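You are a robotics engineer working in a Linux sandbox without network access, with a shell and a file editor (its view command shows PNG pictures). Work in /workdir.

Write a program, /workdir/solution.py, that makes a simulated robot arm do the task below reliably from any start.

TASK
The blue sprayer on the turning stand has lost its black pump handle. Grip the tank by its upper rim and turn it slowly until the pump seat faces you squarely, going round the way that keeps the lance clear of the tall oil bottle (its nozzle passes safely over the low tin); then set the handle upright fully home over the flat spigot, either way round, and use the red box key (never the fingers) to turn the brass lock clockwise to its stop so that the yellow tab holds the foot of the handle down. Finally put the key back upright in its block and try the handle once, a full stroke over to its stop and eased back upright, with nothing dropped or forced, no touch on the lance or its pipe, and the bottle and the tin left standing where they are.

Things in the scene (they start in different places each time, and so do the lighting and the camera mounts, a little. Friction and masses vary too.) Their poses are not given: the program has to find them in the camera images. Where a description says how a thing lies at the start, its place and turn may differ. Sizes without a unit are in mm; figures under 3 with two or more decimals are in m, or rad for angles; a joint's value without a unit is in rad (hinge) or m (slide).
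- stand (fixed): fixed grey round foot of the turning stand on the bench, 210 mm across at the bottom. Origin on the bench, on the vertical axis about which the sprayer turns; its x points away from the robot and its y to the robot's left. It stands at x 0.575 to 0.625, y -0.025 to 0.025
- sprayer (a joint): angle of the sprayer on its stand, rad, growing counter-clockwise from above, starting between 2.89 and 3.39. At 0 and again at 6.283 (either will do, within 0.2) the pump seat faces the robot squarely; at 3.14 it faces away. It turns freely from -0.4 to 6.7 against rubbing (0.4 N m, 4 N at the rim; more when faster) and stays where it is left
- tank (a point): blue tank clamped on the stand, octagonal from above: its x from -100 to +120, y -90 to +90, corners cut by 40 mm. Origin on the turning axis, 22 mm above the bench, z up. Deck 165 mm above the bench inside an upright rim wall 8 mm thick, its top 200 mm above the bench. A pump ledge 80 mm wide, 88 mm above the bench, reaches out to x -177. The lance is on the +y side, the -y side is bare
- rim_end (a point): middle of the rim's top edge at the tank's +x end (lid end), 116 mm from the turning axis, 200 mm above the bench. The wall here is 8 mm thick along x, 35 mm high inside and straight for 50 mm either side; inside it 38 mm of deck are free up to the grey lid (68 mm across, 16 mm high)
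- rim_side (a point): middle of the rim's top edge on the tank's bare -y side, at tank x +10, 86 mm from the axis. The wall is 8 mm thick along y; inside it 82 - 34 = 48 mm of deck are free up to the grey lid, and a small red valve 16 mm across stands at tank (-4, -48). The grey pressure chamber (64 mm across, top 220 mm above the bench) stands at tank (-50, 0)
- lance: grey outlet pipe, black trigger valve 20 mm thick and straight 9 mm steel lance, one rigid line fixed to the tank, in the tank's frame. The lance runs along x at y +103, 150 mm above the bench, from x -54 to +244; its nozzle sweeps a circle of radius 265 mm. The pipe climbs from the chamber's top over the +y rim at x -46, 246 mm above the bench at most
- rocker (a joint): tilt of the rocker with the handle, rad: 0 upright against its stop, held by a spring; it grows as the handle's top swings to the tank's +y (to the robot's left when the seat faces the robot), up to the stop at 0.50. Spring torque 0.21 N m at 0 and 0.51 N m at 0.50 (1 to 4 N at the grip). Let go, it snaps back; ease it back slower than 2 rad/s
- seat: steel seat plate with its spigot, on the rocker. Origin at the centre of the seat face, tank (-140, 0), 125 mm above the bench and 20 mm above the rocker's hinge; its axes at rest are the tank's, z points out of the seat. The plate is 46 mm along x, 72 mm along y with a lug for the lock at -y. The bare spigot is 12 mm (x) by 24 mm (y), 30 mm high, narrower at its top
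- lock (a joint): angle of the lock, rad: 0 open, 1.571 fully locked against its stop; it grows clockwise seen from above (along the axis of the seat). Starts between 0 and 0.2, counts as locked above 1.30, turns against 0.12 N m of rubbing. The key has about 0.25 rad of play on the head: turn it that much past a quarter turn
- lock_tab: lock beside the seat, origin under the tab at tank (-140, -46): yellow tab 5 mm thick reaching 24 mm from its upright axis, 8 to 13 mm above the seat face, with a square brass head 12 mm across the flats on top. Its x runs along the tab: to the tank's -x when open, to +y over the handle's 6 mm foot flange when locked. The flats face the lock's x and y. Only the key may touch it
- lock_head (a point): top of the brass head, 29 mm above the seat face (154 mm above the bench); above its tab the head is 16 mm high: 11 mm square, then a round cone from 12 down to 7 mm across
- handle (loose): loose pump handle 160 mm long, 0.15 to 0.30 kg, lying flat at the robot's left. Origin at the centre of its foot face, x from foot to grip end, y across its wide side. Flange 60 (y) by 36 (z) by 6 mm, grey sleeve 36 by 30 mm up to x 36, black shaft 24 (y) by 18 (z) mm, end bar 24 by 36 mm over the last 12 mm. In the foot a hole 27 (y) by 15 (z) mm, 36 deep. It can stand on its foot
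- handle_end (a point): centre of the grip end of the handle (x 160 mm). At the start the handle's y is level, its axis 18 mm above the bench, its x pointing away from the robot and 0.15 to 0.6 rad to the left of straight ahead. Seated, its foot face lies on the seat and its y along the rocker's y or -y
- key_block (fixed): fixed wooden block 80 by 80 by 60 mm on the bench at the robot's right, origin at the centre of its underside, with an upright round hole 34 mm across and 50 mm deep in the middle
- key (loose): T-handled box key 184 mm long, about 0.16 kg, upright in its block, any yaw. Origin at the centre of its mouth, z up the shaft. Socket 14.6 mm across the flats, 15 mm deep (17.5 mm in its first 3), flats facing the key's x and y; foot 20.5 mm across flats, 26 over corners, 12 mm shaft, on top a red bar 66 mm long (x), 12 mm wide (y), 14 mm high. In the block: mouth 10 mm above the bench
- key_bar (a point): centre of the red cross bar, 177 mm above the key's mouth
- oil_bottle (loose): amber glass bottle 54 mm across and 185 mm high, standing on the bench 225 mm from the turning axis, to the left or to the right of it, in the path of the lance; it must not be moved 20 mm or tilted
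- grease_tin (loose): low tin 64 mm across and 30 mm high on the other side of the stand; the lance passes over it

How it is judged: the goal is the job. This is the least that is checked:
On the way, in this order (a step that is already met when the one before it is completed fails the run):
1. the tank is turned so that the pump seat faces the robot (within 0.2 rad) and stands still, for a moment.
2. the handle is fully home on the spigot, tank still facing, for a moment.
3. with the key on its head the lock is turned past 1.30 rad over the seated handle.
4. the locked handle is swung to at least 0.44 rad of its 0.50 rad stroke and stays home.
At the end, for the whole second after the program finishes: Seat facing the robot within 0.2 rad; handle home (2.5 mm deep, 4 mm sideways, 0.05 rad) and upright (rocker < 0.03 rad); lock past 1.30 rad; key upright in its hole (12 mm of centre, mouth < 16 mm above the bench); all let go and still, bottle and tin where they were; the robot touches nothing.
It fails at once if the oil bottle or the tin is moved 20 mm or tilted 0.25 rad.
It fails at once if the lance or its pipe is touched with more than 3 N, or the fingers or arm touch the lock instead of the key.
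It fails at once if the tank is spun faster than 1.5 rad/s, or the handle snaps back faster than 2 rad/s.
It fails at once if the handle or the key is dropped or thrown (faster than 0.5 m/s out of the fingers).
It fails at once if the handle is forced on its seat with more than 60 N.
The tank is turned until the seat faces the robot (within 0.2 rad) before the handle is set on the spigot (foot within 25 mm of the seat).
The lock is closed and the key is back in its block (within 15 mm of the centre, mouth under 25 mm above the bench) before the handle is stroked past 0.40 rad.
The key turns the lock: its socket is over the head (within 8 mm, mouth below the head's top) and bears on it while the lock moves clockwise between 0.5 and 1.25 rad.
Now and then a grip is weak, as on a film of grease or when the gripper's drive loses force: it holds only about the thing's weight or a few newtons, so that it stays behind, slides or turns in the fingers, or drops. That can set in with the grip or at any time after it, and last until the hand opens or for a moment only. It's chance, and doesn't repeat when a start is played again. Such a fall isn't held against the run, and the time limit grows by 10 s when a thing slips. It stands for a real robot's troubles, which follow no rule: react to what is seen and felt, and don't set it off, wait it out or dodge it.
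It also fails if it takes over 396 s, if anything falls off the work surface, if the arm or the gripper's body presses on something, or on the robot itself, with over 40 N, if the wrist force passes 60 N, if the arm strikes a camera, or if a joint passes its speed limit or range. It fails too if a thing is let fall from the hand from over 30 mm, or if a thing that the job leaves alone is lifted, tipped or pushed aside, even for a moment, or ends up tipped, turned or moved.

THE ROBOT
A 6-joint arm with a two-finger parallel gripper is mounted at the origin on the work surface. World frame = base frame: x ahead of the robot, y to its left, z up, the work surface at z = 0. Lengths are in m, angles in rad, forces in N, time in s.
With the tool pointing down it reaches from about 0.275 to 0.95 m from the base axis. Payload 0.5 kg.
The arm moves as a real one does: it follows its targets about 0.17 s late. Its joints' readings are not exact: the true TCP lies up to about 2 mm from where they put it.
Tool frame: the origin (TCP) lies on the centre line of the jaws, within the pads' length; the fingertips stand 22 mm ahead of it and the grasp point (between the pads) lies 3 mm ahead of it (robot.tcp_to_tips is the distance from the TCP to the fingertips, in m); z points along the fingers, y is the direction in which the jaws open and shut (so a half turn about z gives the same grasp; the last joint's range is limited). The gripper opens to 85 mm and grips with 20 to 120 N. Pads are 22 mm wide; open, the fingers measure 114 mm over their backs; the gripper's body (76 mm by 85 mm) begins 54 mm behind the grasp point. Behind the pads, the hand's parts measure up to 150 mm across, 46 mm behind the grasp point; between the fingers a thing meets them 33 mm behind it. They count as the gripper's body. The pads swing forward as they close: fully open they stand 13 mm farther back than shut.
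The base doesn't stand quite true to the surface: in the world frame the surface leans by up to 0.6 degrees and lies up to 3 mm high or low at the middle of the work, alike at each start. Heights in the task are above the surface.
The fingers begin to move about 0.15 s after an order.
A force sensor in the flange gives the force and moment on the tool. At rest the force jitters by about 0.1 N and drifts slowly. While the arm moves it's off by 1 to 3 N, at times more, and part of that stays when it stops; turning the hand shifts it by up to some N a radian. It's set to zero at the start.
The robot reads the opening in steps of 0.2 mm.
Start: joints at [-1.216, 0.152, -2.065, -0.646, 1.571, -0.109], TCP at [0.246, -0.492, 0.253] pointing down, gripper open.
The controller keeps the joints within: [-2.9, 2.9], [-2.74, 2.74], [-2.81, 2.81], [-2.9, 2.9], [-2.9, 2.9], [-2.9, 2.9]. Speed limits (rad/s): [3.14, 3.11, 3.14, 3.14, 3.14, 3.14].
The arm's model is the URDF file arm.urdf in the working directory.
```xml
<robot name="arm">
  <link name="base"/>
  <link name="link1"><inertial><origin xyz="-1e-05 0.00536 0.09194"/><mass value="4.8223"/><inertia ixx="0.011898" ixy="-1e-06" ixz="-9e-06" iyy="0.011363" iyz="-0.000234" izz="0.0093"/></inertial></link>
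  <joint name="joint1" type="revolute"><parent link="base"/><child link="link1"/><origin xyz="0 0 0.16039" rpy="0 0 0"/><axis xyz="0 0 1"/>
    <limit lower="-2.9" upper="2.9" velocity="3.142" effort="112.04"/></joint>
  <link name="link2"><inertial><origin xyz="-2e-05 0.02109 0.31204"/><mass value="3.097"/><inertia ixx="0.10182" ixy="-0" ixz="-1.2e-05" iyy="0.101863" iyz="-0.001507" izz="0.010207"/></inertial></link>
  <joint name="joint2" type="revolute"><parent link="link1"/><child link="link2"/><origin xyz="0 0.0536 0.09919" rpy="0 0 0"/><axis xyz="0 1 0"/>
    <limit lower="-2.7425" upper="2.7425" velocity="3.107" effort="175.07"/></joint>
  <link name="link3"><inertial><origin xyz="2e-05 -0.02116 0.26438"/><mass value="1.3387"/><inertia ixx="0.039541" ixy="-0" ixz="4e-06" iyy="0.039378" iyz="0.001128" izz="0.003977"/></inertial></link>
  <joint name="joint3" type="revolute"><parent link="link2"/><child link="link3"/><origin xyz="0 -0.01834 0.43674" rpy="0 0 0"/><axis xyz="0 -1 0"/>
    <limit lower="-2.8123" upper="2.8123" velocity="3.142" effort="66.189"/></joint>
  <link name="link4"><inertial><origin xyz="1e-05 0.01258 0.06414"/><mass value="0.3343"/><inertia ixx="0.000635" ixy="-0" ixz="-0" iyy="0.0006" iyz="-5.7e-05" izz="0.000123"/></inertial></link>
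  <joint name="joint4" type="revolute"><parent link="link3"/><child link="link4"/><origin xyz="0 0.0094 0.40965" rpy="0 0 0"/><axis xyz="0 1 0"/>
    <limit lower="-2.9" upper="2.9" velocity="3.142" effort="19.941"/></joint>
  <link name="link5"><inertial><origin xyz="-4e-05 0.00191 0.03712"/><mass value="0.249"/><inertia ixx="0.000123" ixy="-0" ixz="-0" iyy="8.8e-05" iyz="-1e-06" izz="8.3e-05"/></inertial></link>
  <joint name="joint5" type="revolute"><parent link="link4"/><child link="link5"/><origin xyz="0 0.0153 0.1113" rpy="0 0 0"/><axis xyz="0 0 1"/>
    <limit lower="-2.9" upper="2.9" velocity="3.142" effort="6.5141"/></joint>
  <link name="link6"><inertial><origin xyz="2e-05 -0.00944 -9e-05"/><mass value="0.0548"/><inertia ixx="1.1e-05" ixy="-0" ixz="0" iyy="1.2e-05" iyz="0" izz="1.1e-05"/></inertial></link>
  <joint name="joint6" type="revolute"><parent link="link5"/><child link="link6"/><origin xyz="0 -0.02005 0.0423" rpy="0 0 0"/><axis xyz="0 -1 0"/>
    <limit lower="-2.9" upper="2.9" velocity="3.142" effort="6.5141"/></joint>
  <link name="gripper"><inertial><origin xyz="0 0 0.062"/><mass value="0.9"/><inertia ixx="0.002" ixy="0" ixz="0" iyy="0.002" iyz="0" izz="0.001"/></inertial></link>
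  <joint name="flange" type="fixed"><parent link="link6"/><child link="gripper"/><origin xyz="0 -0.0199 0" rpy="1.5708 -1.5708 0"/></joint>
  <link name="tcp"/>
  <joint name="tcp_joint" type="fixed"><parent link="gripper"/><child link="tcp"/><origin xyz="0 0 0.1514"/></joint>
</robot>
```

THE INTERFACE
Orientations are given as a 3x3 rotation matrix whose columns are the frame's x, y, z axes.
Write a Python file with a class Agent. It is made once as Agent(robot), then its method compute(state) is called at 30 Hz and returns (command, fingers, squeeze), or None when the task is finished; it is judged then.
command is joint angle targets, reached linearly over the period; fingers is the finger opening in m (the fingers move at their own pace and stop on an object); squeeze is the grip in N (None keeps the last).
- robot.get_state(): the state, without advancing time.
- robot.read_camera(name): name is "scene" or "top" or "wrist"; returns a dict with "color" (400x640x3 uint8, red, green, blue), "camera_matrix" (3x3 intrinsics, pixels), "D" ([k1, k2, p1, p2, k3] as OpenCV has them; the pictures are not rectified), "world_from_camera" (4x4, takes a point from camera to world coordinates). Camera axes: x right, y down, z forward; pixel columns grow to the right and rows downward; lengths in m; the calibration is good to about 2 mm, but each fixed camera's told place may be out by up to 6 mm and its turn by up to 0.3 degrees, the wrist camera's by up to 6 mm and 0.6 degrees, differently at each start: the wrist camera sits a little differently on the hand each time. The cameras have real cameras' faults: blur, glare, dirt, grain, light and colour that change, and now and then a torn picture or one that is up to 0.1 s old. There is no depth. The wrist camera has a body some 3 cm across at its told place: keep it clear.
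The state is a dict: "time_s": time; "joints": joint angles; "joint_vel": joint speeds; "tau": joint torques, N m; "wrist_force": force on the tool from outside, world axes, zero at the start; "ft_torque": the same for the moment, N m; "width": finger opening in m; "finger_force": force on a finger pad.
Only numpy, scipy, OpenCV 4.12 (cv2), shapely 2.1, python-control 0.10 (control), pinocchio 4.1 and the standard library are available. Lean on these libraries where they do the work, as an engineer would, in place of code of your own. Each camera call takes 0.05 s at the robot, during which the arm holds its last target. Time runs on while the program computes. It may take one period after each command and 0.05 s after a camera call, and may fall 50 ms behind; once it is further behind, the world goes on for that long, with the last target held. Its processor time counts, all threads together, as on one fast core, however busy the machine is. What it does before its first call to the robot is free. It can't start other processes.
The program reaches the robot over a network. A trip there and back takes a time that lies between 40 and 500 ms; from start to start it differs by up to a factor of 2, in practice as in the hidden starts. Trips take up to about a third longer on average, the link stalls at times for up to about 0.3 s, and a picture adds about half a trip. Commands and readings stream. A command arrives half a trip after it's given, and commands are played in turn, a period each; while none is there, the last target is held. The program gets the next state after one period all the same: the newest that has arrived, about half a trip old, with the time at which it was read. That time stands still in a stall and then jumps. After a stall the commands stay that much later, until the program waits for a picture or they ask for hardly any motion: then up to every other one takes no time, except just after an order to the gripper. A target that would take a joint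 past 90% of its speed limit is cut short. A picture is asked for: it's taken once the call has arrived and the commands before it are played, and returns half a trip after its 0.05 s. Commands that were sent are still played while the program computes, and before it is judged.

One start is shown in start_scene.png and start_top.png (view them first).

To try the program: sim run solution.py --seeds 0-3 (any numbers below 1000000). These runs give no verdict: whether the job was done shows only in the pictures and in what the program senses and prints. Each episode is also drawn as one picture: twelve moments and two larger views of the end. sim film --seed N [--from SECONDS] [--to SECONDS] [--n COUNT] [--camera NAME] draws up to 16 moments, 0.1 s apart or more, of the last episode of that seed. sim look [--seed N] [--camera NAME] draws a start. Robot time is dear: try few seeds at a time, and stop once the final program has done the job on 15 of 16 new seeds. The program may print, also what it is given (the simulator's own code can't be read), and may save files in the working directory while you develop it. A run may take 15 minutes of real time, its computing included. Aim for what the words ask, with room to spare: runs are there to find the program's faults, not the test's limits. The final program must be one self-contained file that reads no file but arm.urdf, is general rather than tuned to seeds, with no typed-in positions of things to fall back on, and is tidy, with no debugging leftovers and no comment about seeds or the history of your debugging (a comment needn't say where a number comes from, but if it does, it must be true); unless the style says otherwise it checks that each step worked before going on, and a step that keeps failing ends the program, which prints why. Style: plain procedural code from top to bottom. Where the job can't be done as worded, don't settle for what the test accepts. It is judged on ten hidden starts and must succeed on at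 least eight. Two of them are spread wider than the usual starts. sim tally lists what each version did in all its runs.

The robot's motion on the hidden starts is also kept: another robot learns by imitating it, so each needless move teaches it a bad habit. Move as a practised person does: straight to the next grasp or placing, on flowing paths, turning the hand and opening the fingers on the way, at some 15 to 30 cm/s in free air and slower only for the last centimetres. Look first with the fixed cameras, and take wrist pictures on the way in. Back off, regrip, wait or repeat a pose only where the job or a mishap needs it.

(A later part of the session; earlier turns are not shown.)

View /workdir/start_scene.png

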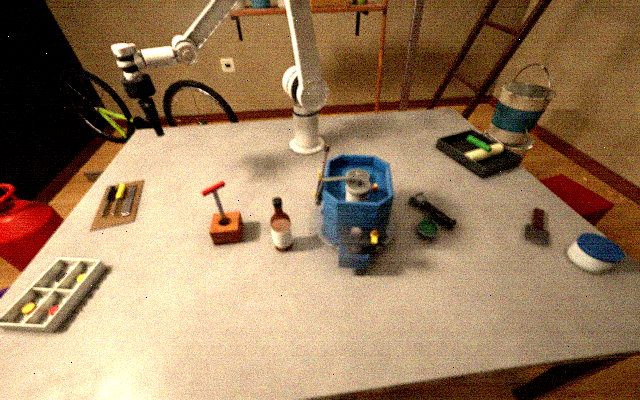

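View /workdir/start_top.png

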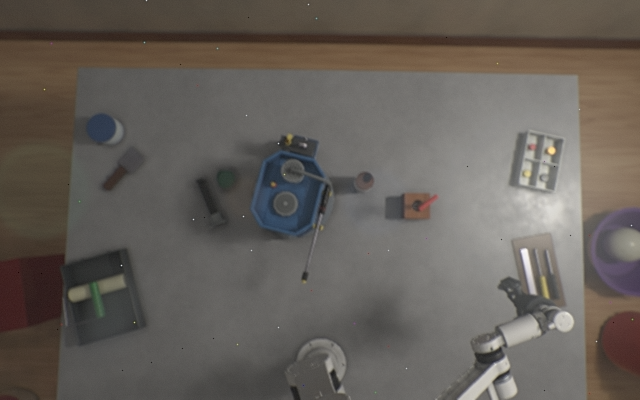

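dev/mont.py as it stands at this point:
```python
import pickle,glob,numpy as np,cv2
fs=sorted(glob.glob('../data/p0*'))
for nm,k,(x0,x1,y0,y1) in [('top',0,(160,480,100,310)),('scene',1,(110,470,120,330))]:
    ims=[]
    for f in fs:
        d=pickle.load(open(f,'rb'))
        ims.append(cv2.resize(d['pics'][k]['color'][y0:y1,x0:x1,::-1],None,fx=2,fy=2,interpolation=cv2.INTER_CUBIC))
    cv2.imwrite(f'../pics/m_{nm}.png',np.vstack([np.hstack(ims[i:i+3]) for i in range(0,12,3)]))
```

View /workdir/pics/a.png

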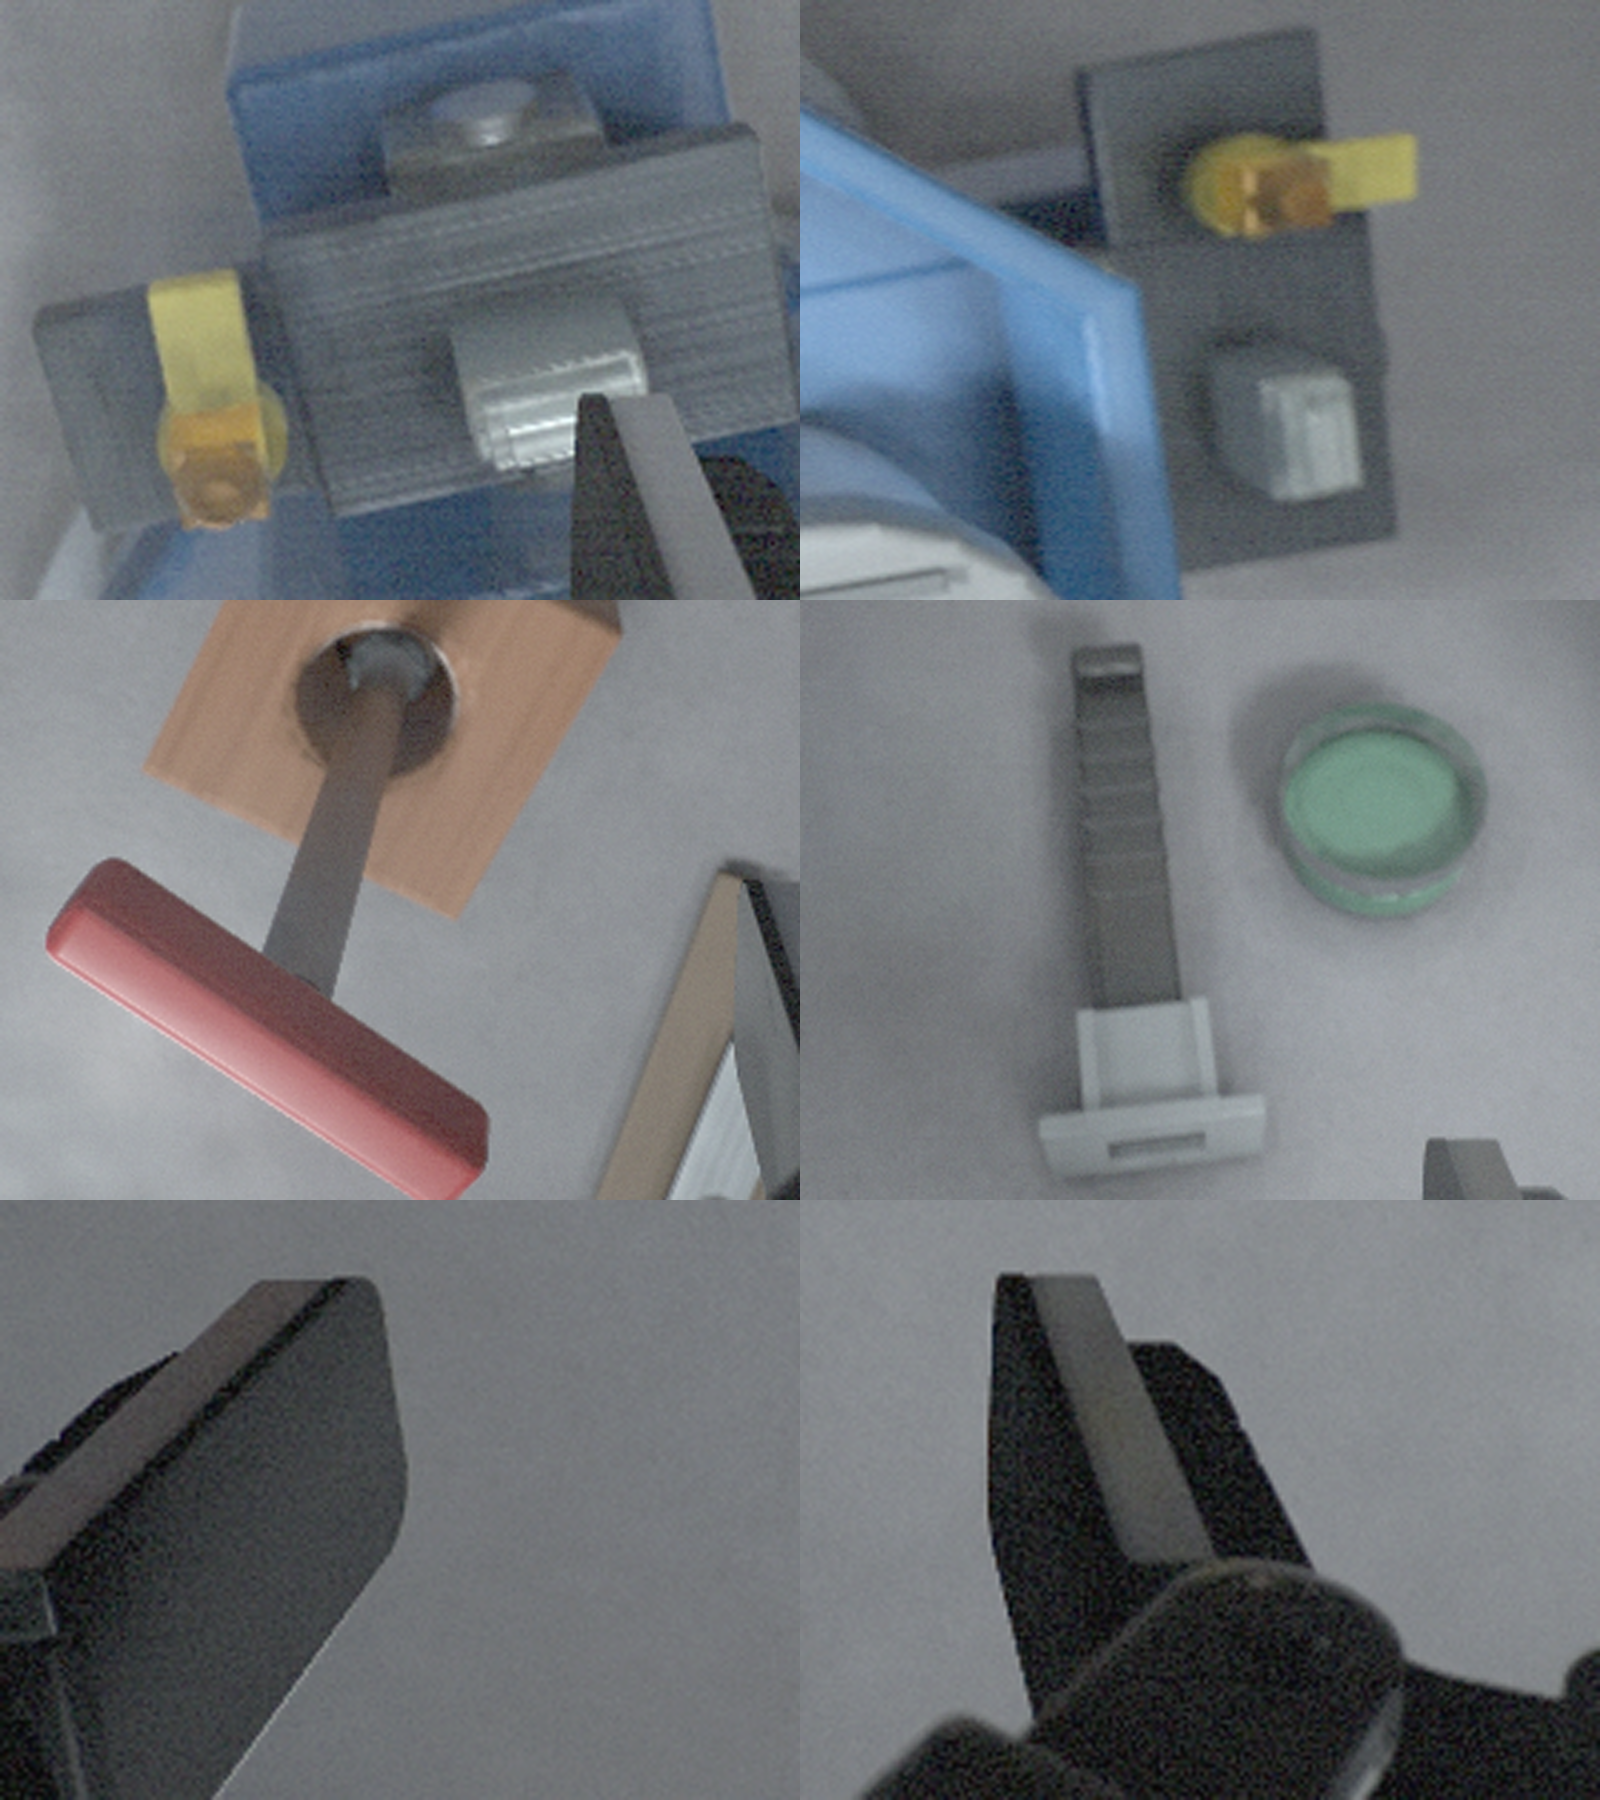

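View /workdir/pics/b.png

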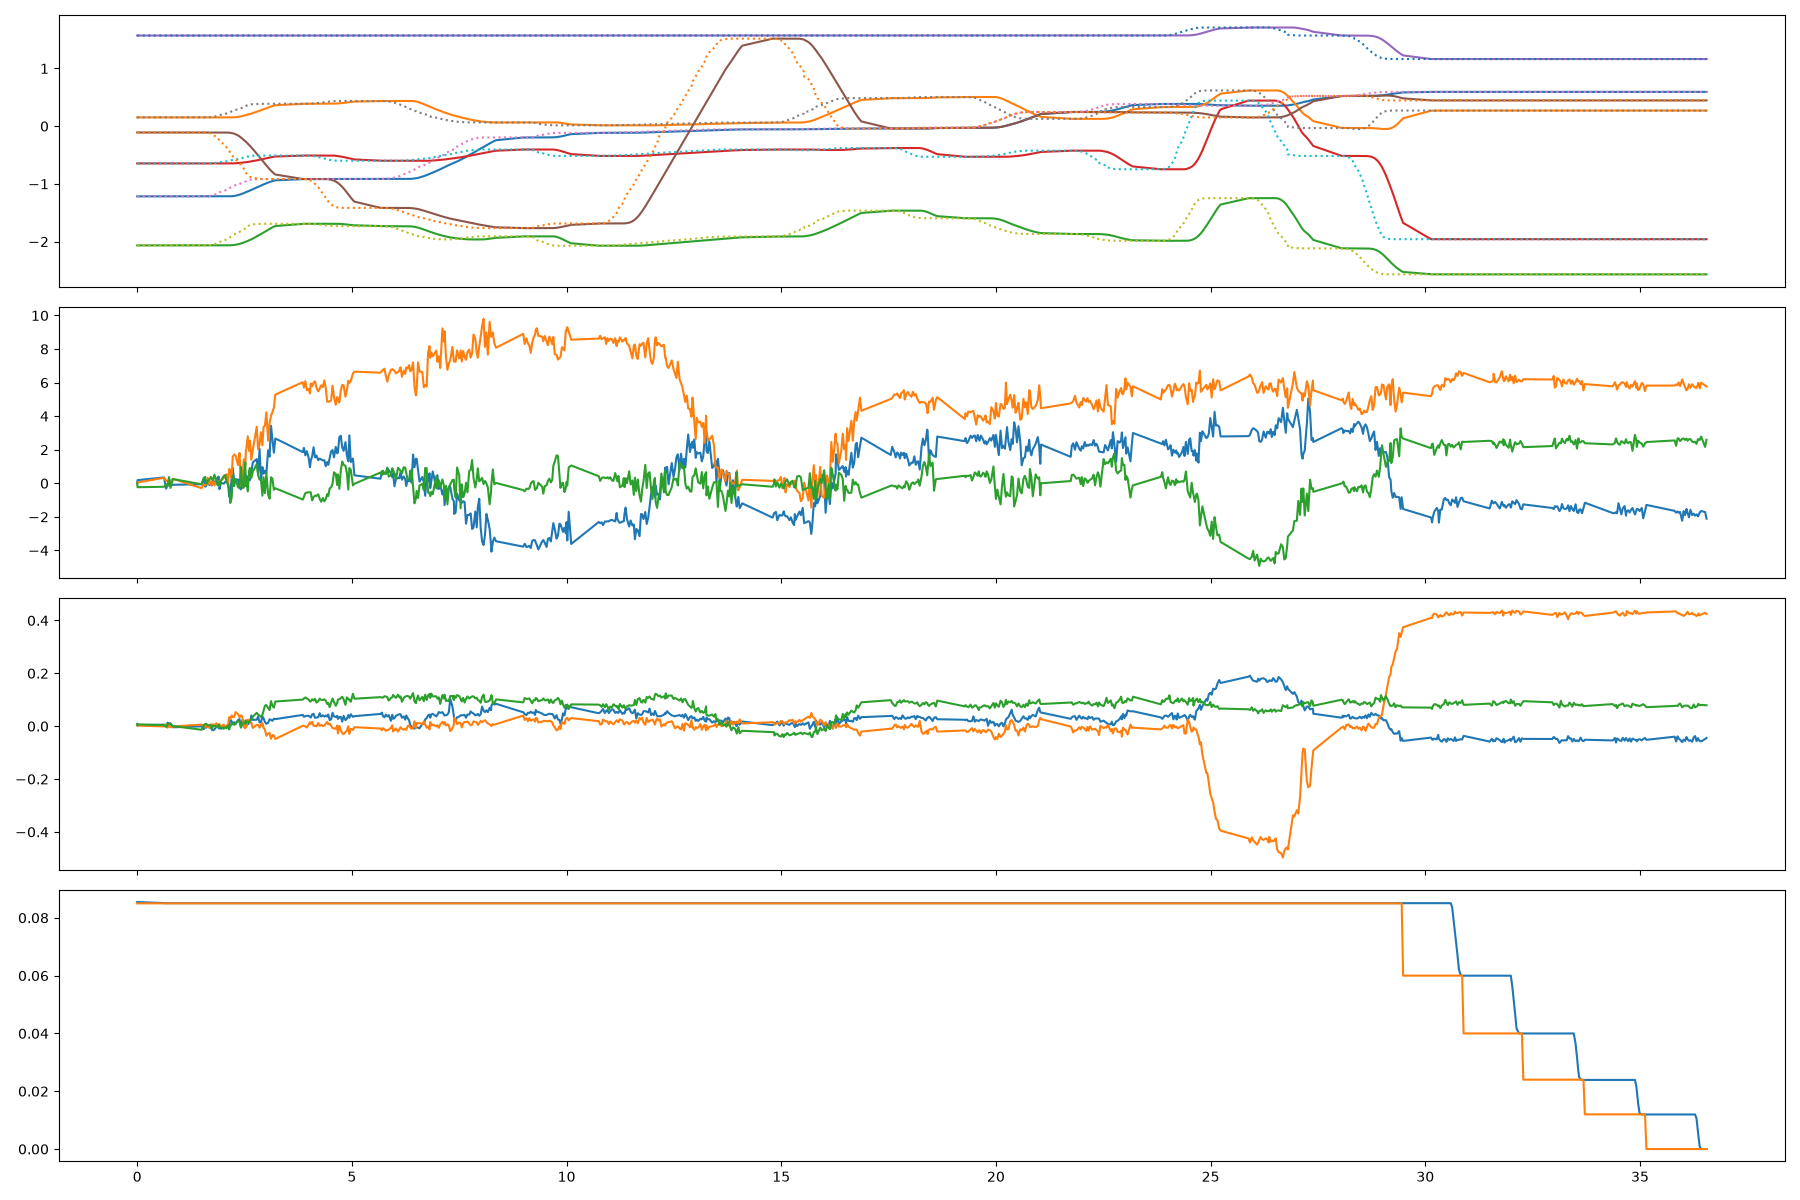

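```bash
cd /workdir/dev; cat > s0_head.py <<'E'
"""Turn the sprayer, fit its pump handle, lock it with the box key and try one stroke.

The top camera finds everything roughly; wrist pictures taken on the way in refine it by
fitting the outlines of simple solids to the edges in the picture. All poses are 4x4
matrices in the bench frame (z = 0 on the bench). The hand frame sits at the grasp point,
x towards the wrist camera, y along the jaws, z up towards the wrist. Every step is a
generator that yields one command per control period.
"""
from itertools import product
from types import SimpleNamespace

import cv2
import numpy as np
import pinocchio as pin
from numpy.linalg import inv, norm
from scipy.ndimage import convolve1d
from scipy.spatial import ConvexHull
from scipy.spatial.transform import Rotation

cv2.setNumThreads(1)

MM = 0.001
DT = 1 / 30


class Failed(Exception):
    """A step that cannot be done; the message says why."""


# ---------------------------------------------------------------- frames and kinematics

def frame(x=0.0, y=0.0, z=0.0, yaw=0.0, pitch=0.0, roll=0.0):
    pose = np.eye(4)
    pose[:3, :3] = pin.rpy.rpyToMatrix(float(roll), float(pitch), float(yaw))
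    pose[:3, 3] = x, y, z
    return pose


def coords(pose):
    """The inverse of frame(): x, y, z, yaw, pitch, roll."""
    return np.r_[pose[:3, 3], pin.rpy.matrixToRpy(pose[:3, :3].copy())[::-1]]


def apply(pose, points):
    return np.asarray(points) @ pose[:3, :3].T + pose[:3, 3]


def wrap(angle, period=2 * np.pi):
    return (angle + period / 2) % period - period / 2


def heading(pose):
    return np.arctan2(pose[1, 0], pose[0, 0])


def raised(pose, height):
    return frame(z=height) @ pose


MODEL = pin.buildModelFromUrdf("arm.urdf")
DATA = MODEL.createData()
TCP = MODEL.getFrameId("tcp")
TCP_FROM_HAND = frame(z=3 * MM, roll=np.pi)
BENCH_FROM_BASE = inv(frame())


def hand_pose(joints):
    pin.framesForwardKinematics(MODEL, DATA, np.asarray(joints, float))
    return BENCH_FROM_BASE @ DATA.oMf[TCP].homogeneous @ TCP_FROM_HAND


def solve_joints(pose, joints):
    """Joint angles that put the hand at pose, by Newton steps from nearby ones."""
    goal = pin.SE3(inv(BENCH_FROM_BASE) @ pose @ inv(TCP_FROM_HAND))
    for _ in range(20):
        pin.framesForwardKinematics(MODEL, DATA, joints)
        error = pin.log(DATA.oMf[TCP].actInv(goal)).vector
        if norm(error) < 1e-6:
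            return joints
        jacobian = pin.computeFrameJacobian(MODEL, DATA, joints, TCP, pin.LOCAL)
        joints = joints + np.linalg.solve(jacobian, error)
    raise Failed("a pose is out of the arm's reach")


E
cat > s1_shapes.py <<'E'
# ---------------------------------------------------------------- shapes (sizes in mm)

def part(points, seen=True):
    """A convex part. Its outline is looked for if seen; unless flat, it hides what is behind."""
    points = np.asarray(points, float) * MM
    solid = np.ptp(points, axis=0).min() > 0
    planes = np.unique(ConvexHull(points).equations.round(7), axis=0) if solid else None
    return SimpleNamespace(points=points, planes=planes, seen=seen)


def box(xs, ys, zs, bevel=0.0, seen=True):
    corners = np.array(list(product(xs, ys, zs)), float)
    inward = np.sign(corners.mean(axis=0) - corners) * bevel
    return part(np.unique(np.vstack([corners + inward * (1 - axis) for axis in np.eye(3)]), axis=0), seen)


def prism(corners, zs, seen=True):
    return part([(x, y, z) for x, y in corners for z in zs], seen)


def circle(x, y, radius):
    return [(x + radius * np.cos(a), y + radius * np.sin(a)) for a in np.arange(20) * np.pi / 10]


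def octagon(inset):
    x0, x1, y, cut = -100 + inset, 120 - inset, 90 - inset, 40 - 0.586 * inset
    half = [(x1, y - cut), (x1 - cut, y), (x0 + cut, y), (x0, y - cut)]
    return half + [(x, -y) for x, y in half]


def moved(parts, pose):
    return [part(apply(pose, p.points) / MM, p.seen) for p in parts]


def finger_parts(width):
    """Both fingers in the hand frame; the pads swing forward as they close."""
    gap = width / MM / 2
    tip = -19 + 13 * (gap / 42.7) ** 2
    parts = []
    for side in (1, -1):
        pad = [(x * wide, side * y, z) for x in (1, -1) for y in (gap, gap + 7.5)
               for wide, z in ((8, tip), (10.1, tip + 0.9), (11, tip + 3), (11, tip + 37.5))]
        parts += [part(pad),
                  box((-8, 8), (side * (gap + 3), side * (gap + 15)), (tip + 10, tip + 45), seen=False),
                  box((-16, 16), (side * (gap - 2), side * (gap + 50)), (tip + 37, tip + 55), seen=False),
                  box((-20, 20), (0, side * 70), (tip + 55, tip + 80), seen=False)]
    return parts


# The tank's frame is taken on the bench, on the turning axis.
RIM = [prism(octagon(0), [200]), prism(octagon(8), [200]),
       prism(circle(-50, 0, 32), [165, 220], seen=False)]
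TANK_TOP = RIM + [prism(circle(44, 0, 34), [181]), prism(circle(-50, 0, 32), [220])]
LANCE = [box((20, 244), (98.5, 107.5), [150])]
TANK_BODY = [prism(octagon(0), [22, 199], seen=False)]
SEAT = frame(-0.140, 0, 0.125)
HINGE = frame(-0.140, 0, 0.105)
LOCK = frame(-0.140, -0.046, 0.133)
SEAT_PARTS = [box((-163, -117), (-36, 36), [125]), box((-146, -134), (-12, 12), (125, 151))]
LOCK_PARTS = [box((0, 24), (-5, 5), (0, 5)), prism(circle(0, 0, 9), [0, 5]),
              box((-6, 6), (-6, 6), (5, 16))]
HANDLE = [box((0, 6), (-30, 30), (-18, 18)), box((6, 36), (-18, 18), (-15, 15)),
          box((36, 148), (-12, 12), (-9, 9)), box((148, 160), (-12, 12), (-18, 18), bevel=1.5)]
KEY = [box((-33, 33), (-6, 6), (170, 184), bevel=1.5), prism(circle(0, 0, 6), [30, 170])]
KEY_FOOT = [box((-10.25, 10.25), (-10.25, 10.25), (0, 20), bevel=2)]
BLOCK = [box((-40, 40), (-40, 40), (0, 59.5)), box((-40, 40), (-40, 40), [60]),
         prism(circle(0, 0, 17), [60])]


E
cat > s2_vision.py <<'E'
# ---------------------------------------------------------------- fitting outlines to pictures

DIRECTIONS = 8
OPPONENT = np.float32([[1 / 3, 1 / 3, 1 / 3], [0.8, -0.8, 0], [-0.4, -0.4, 0.8]])


def make_view(picture, camera, cover=()):
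    """A picture made ready for fitting; cover lists the (parts, pose) that stand in the way."""
    matrix = np.asarray(picture["camera_matrix"], float)
    colour = picture["color"]
    if np.any(picture["D"]):
        colour = cv2.undistort(cv2.medianBlur(colour, 3), matrix, np.asarray(picture["D"], float))
    colour = cv2.GaussianBlur(colour.astype(np.float32), (0, 0), 1.0)
    tones = cv2.transform(np.sqrt(colour + 4), OPPONENT)
    gx, gy = cv2.Sobel(tones, cv2.CV_32F, 1, 0), cv2.Sobel(tones, cv2.CV_32F, 0, 1)
    total = np.ones((1, 3), np.float32)
    tensor = [cv2.transform(g, total) for g in (gx * gx, gx * gy, gy * gy)]
    floor = 6 * np.median(tensor[0][::4, ::4] + tensor[2][::4, ::4]) + 0.2
    edges = []
    for angle in np.arange(DIRECTIONS) * np.pi / DIRECTIONS:
        c, s = float(np.cos(angle)), float(np.sin(angle))
        across = c * c * tensor[0] + 2 * c * s * tensor[1] + s * s * tensor[2]
        edges.append(cv2.blur(across / (tensor[0] + tensor[2] + floor), (3, 3)))
    return SimpleNamespace(colour=colour, tones=tones, edges=np.array(edges), floor=np.sqrt(floor) / 8,
                           matrix=matrix, camera=camera, cover=list(cover))


def project(view, points):
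    rays = apply(inv(view.camera), points) @ view.matrix.T
    return rays[..., :2] / np.maximum(rays[..., 2:], 1e-3)


def hidden(view, points, parts, pose):
    """Which of the points lie behind or inside one of the solid parts."""
    eye, local = apply(inv(pose), view.camera[:3, 3]), apply(inv(pose), points)
    result = np.zeros(len(points), bool)
    for planes in (p.planes for p in parts if p.planes is not None):
        start = planes[:, :3] @ eye + planes[:, 3] + 0.3 * MM
        rate = (local - eye) @ planes[:, :3].T
        crossing = -start / np.where(rate == 0, 1e-12, rate)
        enter = np.where(rate < 0, crossing, 0).max(axis=1)
        leave = np.where(rate >= 0, crossing, 1).min(axis=1)
        result |= enter < np.minimum(leave, 1)
    return result


def outline(view, parts, pose, spacing):
    """Visible outline points (in the parts' frame) and their normals in the picture."""
    points, normals = [], []
    for p in (p for p in parts if p.seen):
        pixels = project(view, apply(pose, p.points))
        ring = cv2.convexHull(pixels.astype(np.float32), returnPoints=False).ravel()
        for i, j in zip(ring, np.roll(ring, -1)):
            along = pixels[j] - pixels[i]
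            count = min(int(norm(along) / spacing + 0.5), 80)
            for share in (np.arange(count) + 0.5) / max(count, 1):
                points.append(p.points[i] + share * (p.points[j] - p.points[i]))
                normals.append(np.array([along[1], -along[0]]) / norm(along))
    points, normals = np.reshape(points, (-1, 3)), np.reshape(normals, (-1, 2))
    placed = apply(pose, points)
    pixels = project(view, placed)
    keep = np.all((pixels > 5) & (pixels < np.array(view.colour.shape[1::-1]) - 6), axis=1)
    for other_parts, other_pose in [(parts, pose)] + view.cover:
        keep &= ~hidden(view, placed, other_parts, other_pose)
    return points[keep], normals[keep]


def edge_offsets(view, pixels, normals, reach):
    """Distance along each normal to the most likely edge, and how clear that edge is (0 to 1)."""
    steps = np.arange(-reach - 1.5, reach + 1.6, 0.5)
    tangents = normals[:, ::-1] * [1, -1]
    line = pixels[:, None] + steps[None, :, None] * normals[:, None]
    profile = sum(cv2.remap(view.tones, (line + k * tangents[:, None]).astype(np.float32), None,
                            cv2.INTER_LINEAR, borderMode=cv2.BORDER_REPLICATE) for k in (-2, 0, 2)) / 3
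    slope = norm(profile[:, 2:] - profile[:, :-2], axis=2)
    before, here, after, steps = slope[:, :-2], slope[:, 1:-1], slope[:, 2:], steps[2:-2]
    clear = (here >= before) * (here > after) * here ** 2 / (here ** 2 + view.floor ** 2)
    best = np.arange(len(pixels)), np.argmax(clear * here ** 0.5 * np.exp(-(steps / reach) ** 2), axis=1)
    fine = 0.25 * (after - before)[best] / np.maximum((2 * here - before - after)[best], 1e-6)
    return steps[best[1]] + fine.clip(-0.25, 0.25), clear[best]


def fit(view, parts, guess, spread, about=None, spacing=6):
    """Fit the parts' outline to the picture.

    spread says how far the guess may be out in x, y, z, yaw, pitch, roll of the frame about
    (its own by default). Returns the pose and the share of the outline that lies on edges.
    """
    about = guess if about is None else about
    spread = np.array(spread, float)
    basis = np.diag(spread)[spread > 0]
    rest = inv(about) @ guess
    random = np.random.default_rng(0)

    def pose_at(x):
        return about @ frame(*(x @ basis)) @ rest

    def linearise(x):
        points, normals = outline(view, parts, pose_at(x), spacing)
        pixels = project(view, apply(pose_at(x), points))
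        shifts = [project(view, apply(pose_at(x + 1e-3 * unit), points)) - pixels for unit in np.eye(len(x))]
        return pixels, normals, np.array(shifts) / 1e-3

    x = np.zeros(len(basis))
    for size, count in ((1.0, 3000), (0.2, 500)):
        pixels, normals, shifts = linearise(x)
        if len(pixels) < 8:
            return guess, 0.0
        facing = np.round(np.arctan2(normals[:, 1], normals[:, 0]) / np.pi * DIRECTIONS).astype(int) % DIRECTIONS
        some = slice(None, None, len(pixels) // 150 + 1)
        trials = random.uniform(-size, size, (count, len(x)))
        for scatter in (0.12, 0.06, 0.03, 0.0):
            at = np.rint(pixels[some] + np.tensordot(trials, shifts[:, some], 1)).astype(int)
            score = view.edges[facing[some], at[..., 1].clip(0, 399), at[..., 0].clip(0, 639)].mean(axis=1)
            best = trials[np.argsort(0.01 * np.sum((x + trials) ** 2, axis=1) - score)[:40]]
            trials = np.vstack([best, np.repeat(best, 12, axis=0) + random.normal(0, scatter * size, (480, len(x)))])
        x = x + best[0]

    for reach in (4, 3, 2):
        pixels, normals, shifts = linearise(x)
        if len(pixels) < 8:
            return guess, 0.0
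        offsets, clear = edge_offsets(view, pixels, normals, reach)
        jacobian = np.einsum("knd,nd->nk", shifts, normals)
        change = np.zeros(len(x))
        for _ in range(6):
            weights = 0.3 * clear / (1 + (offsets - jacobian @ change) ** 2)
            change = np.linalg.solve(jacobian.T * weights @ jacobian + 4 * np.eye(len(x)),
                                     jacobian.T * weights @ offsets - 4 * x)
        x = x + change
    return pose_at(x), float(np.mean((clear > 0.3) & (np.abs(offsets - jacobian @ change) < 1.5)))


E
cat > viz.py <<'E'
import numpy as np,cv2
def draw(S,view,items,txt='',scale=1,crop=None):
    c=view.colour; im=(255*(c[:,:,::-1]/np.percentile(c,99.5)).clip(0,1)**.7).astype(np.uint8)
    im=cv2.resize(im,None,fx=scale,fy=scale,interpolation=cv2.INTER_CUBIC)
    for parts,pose,col in items:
        P,n=S.outline(view,parts,pose,5)
        for u in S.project(view,S.apply(pose,P)):
            cv2.circle(im,tuple(np.round(((u+.5)*scale-.5)*16).astype(int)),12,col,-1,cv2.LINE_AA,4)
    if crop: x0,x1,y0,y1=crop; im=im[int(y0*scale):int(y1*scale),int(x0*scale):int(x1*scale)].copy()
    cv2.putText(im,txt,(5,18),0,.55,(0,255,255),2)
    return im
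def sheet(ims,name,n=3):
    ims=list(ims)
    while len(ims)%n: ims.append(ims[0]*0)
    cv2.imwrite('/workdir/pics/'+name,np.vstack([np.hstack(ims[i:i+n]) for i in range(0,len(ims),n)]))
E
cat s0_head.py s1_shapes.py s2_vision.py > V.py; ln -sf ../arm.urdf .
cat > t1.py <<'E'
import V as S,pickle,glob,time,numpy as np
from V import *
from viz import *
np.set_printoptions(precision=2,suppress=True,linewidth=150)
ims=[];R=[]
for f in sorted(glob.glob('../data/p0*')):
    d=pickle.load(open(f,'rb')); p=d['pics'][2]; H=hand_pose(d['state']['joints'])
    t=time.time(); mount=inv(H)@p['world_from_camera']
    v=make_view(p,mount); t1=time.time()
    F=finger_parts(d['state']['width'])
    T,q=fit(v,F,np.eye(4),[.008,.008,.008,.012,.012,.012],about=mount)
    c=coords(inv(mount)@inv(T)@mount); R.append(c)
    print(c[:3]*1000,np.degrees(c[3:]),q,t1-t,time.time()-t1)
    ims.append(draw(S,v,[(F,T,(0,255,0))],scale=2,crop=(0,480,235,400)))
print(np.mean(R,0)*1000)
sheet(ims,'a.png',2)
E
python t1.py
```

View /workdir/pics/a.png

```text
[ 3.34 -2.44  0.67] [ 0.06 -0.02 -0.03] 0.7352941176470589 0.20928502082824707 0.059990644454956055
[-2.41 -3.62  1.29] [ 0.19 -0.05 -0.02] 0.7536231884057971 0.14856863021850586 0.02288198471069336
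[-0.69 -0.35  2.91] [ 0.   -0.12 -0.05] 0.8507462686567164 0.0374302864074707 0.038481712341308594
[-0.52  1.97 -3.74] [-0.   -0.14 -0.1 ] 0.8103448275862069 0.029098033905029297 0.03994584083557129
[-1.95  4.6  -0.75] [-0.24 -0.18 -0.14] 0.8771929824561403 0.07172465324401855 0.03242039680480957
[-1.37 -3.74 -1.77] [-0.28 -0.2   0.04] 0.8333333333333334 0.02414083480834961 0.04311394691467285
[-2.17 -1.37  4.41] [ 0.01 -0.14 -0.01] 0.8714285714285714 0.026292800903320312 0.03769040107727051
[ 1.15 -0.46  1.56] [ 0.1  -0.1  -0.01] 0.8181818181818182 0.04736685752868652 0.04111981391906738
[ 1.13 -1.26  1.07] [-0.35 -0.07  0.07] 0.7761194029850746 0.02506279945373535 0.039737701416015625
[-2.91 -0.53  1.65] [-0.06 -0.13 -0.08] 0.7575757575757576 0.025443553924560547 0.03745412826538086
[ 2.92 -2.44 -3.25] [ 0.14  0.02 -0.02] 0.8307692307692308 0.044002532958984375 0.04043936729431152
[-2.54 -3.59 -2.82] [-0.2  -0.1   0.06] 0.803030303030303 0.02365899085998535 0.04008603096008301
[-0.5  -1.1   0.1  -0.93 -1.8  -0.44]
```

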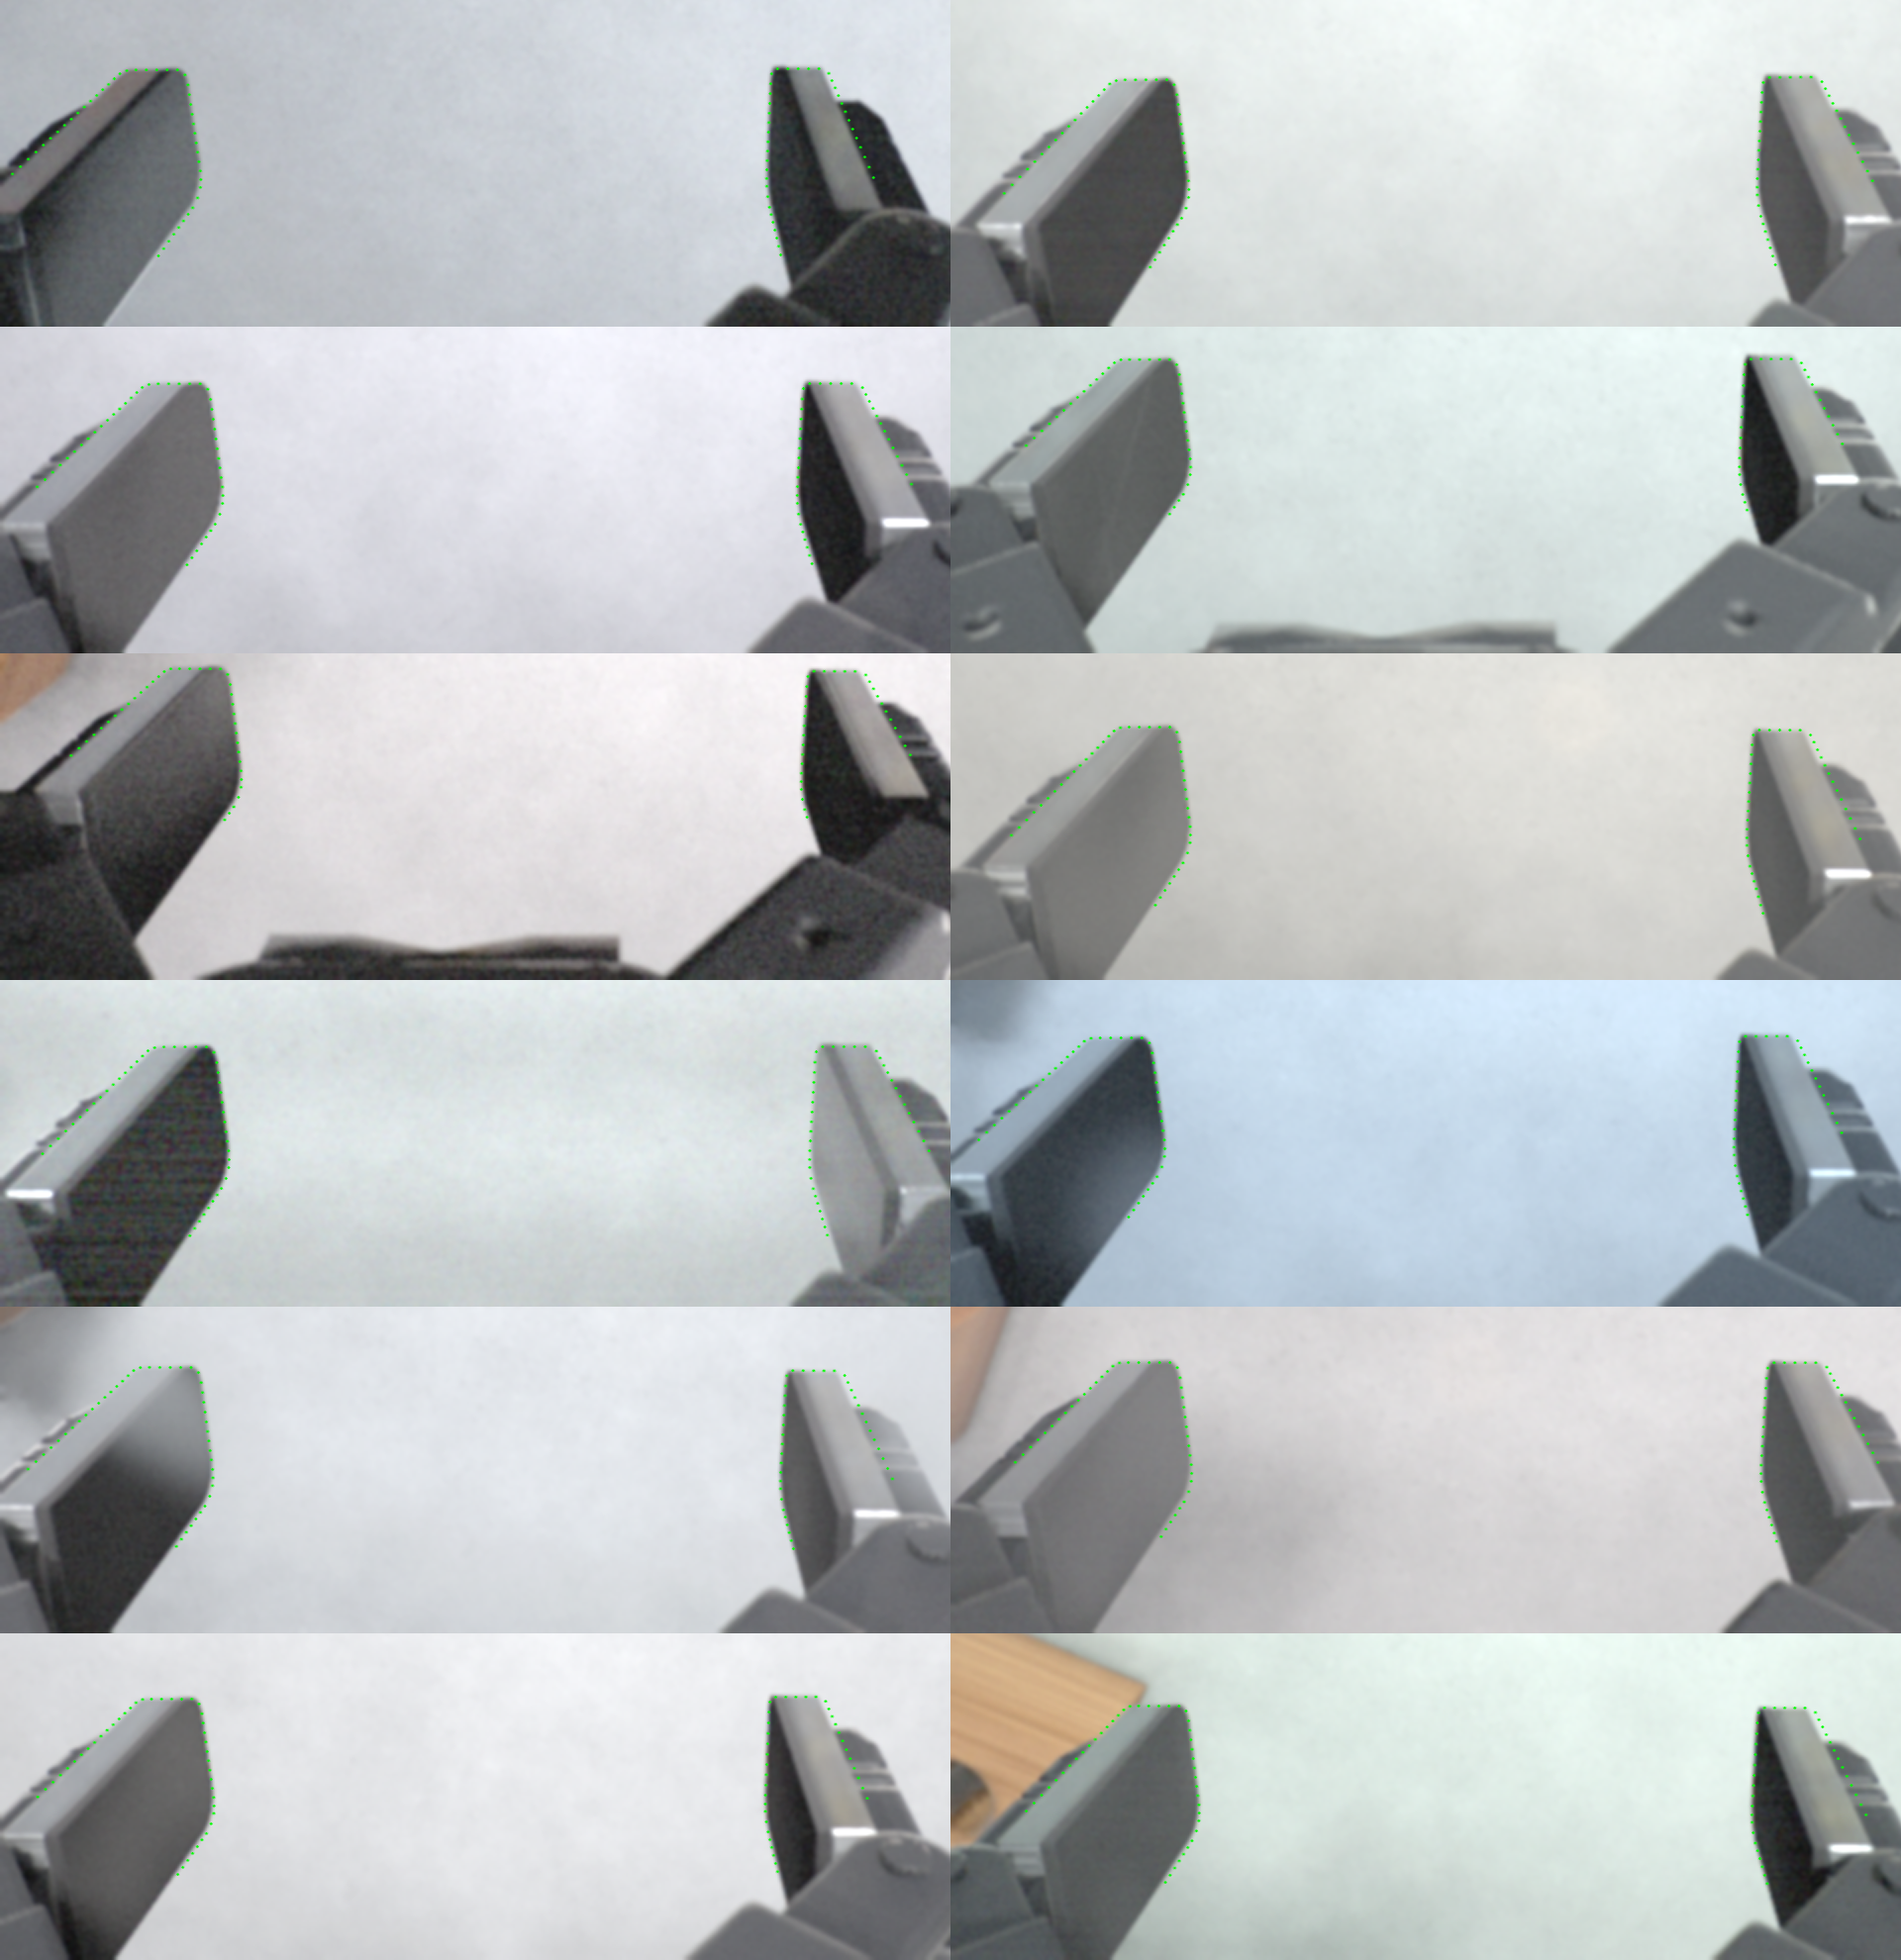

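```bash
cd /workdir/dev; cat > t2.py <<'E'
import V as S,pickle,glob,time,numpy as np
from V import *
from scipy.optimize import least_squares
np.set_printoptions(precision=2,suppress=True,linewidth=150)
def pads(p,gap=42.7):
    th,tilt,r,w,taper=p; tip=-6
    out=[]
    for side in (1,-1):
        out.append([(x*wide,side*(y+tilt*(z-tip-19)/19),z) for x in (1,-1) for y in (gap,gap+th) for wide,z in ((w-r,tip),(w-r*.29,tip+r*.29),(w,tip+r),(w+taper,tip+37.5))])
    return np.array(out)*MM
import shapely
data=[]
for f in sorted(glob.glob('../data/p0*')):
    d=pickle.load(open(f,'rb')); p=d['pics'][2]; H=hand_pose(d['state']['joints'])
    mount=inv(H)@p['world_from_camera']; v=make_view(p,mount); F=finger_parts(d['state']['width'])
    T,q=fit(v,F,np.eye(4),[.008,.008,.008,.012,.012,.012],about=mount)
    P,n=outline(v,[x for x in F if x.seen],T,3); u=project(v,apply(T,P)); o,c=edge_offsets(v,u,n,4)
    k=(c>.5)&(P[:,2]<.018)
    data.append((v,mount,coords(inv(mount)@T@mount),(u+o[:,None]*n)[k]))
def res(x):
    r=[]
    for i,(v,m,c,u) in enumerate(data):
        T=m@frame(*x[5+6*i:11+6*i])@inv(m)
        poly=shapely.MultiPolygon([shapely.MultiPoint(project(v,apply(T,p))).convex_hull for p in pads(x[:5])])
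        pts=shapely.points(u); r.append(shapely.distance(poly.boundary,pts)*np.where(shapely.contains(poly,pts),-1,1)); r.append(x[8+6*i:11+6*i]/.004*.7)
    return np.concatenate(r)
x0=np.r_[7,0,3,11,0,np.concatenate([d[2] for d in data])]
s=least_squares(res,x0,loss='soft_l1',f_scale=.4,x_scale=np.r_[np.ones(5),np.ones(72)*1e-3],max_nfev=25)
print(s.x[:5],np.median(abs(s.fun))); print(s.x[5:].reshape(-1,6)*1000)
E
python t2.py
```

```text
[ 6.39  0.12  4.2  10.85  0.51] 0.10535033697442062
[[-3.52  1.43 -1.57 -1.9   2.4  -0.67]
 [ 3.06  2.45 -2.05 -4.58 -2.78 -1.12]
 [ 1.05 -0.76 -3.68 -1.06  0.56 -1.01]
 [ 0.57 -3.19  2.94 -4.67  2.07  0.73]
 [ 2.14 -5.03 -0.13  5.75  3.01  4.74]
 [ 0.97  2.99  0.99  5.85  6.74 -0.88]
 [ 2.49  0.01 -5.15 -3.19  0.77 -2.6 ]
 [-1.91 -0.79 -2.39 -4.56  6.89 -2.87]
 [-1.99  0.56 -1.81  7.11  7.32 -1.47]
 [ 2.96  0.19 -2.7   1.83  2.82  5.08]
 [-2.97  1.52  2.55 -3.08  0.4  -0.59]
 [ 1.31  3.11  1.95  4.32 10.03  0.34]]
```

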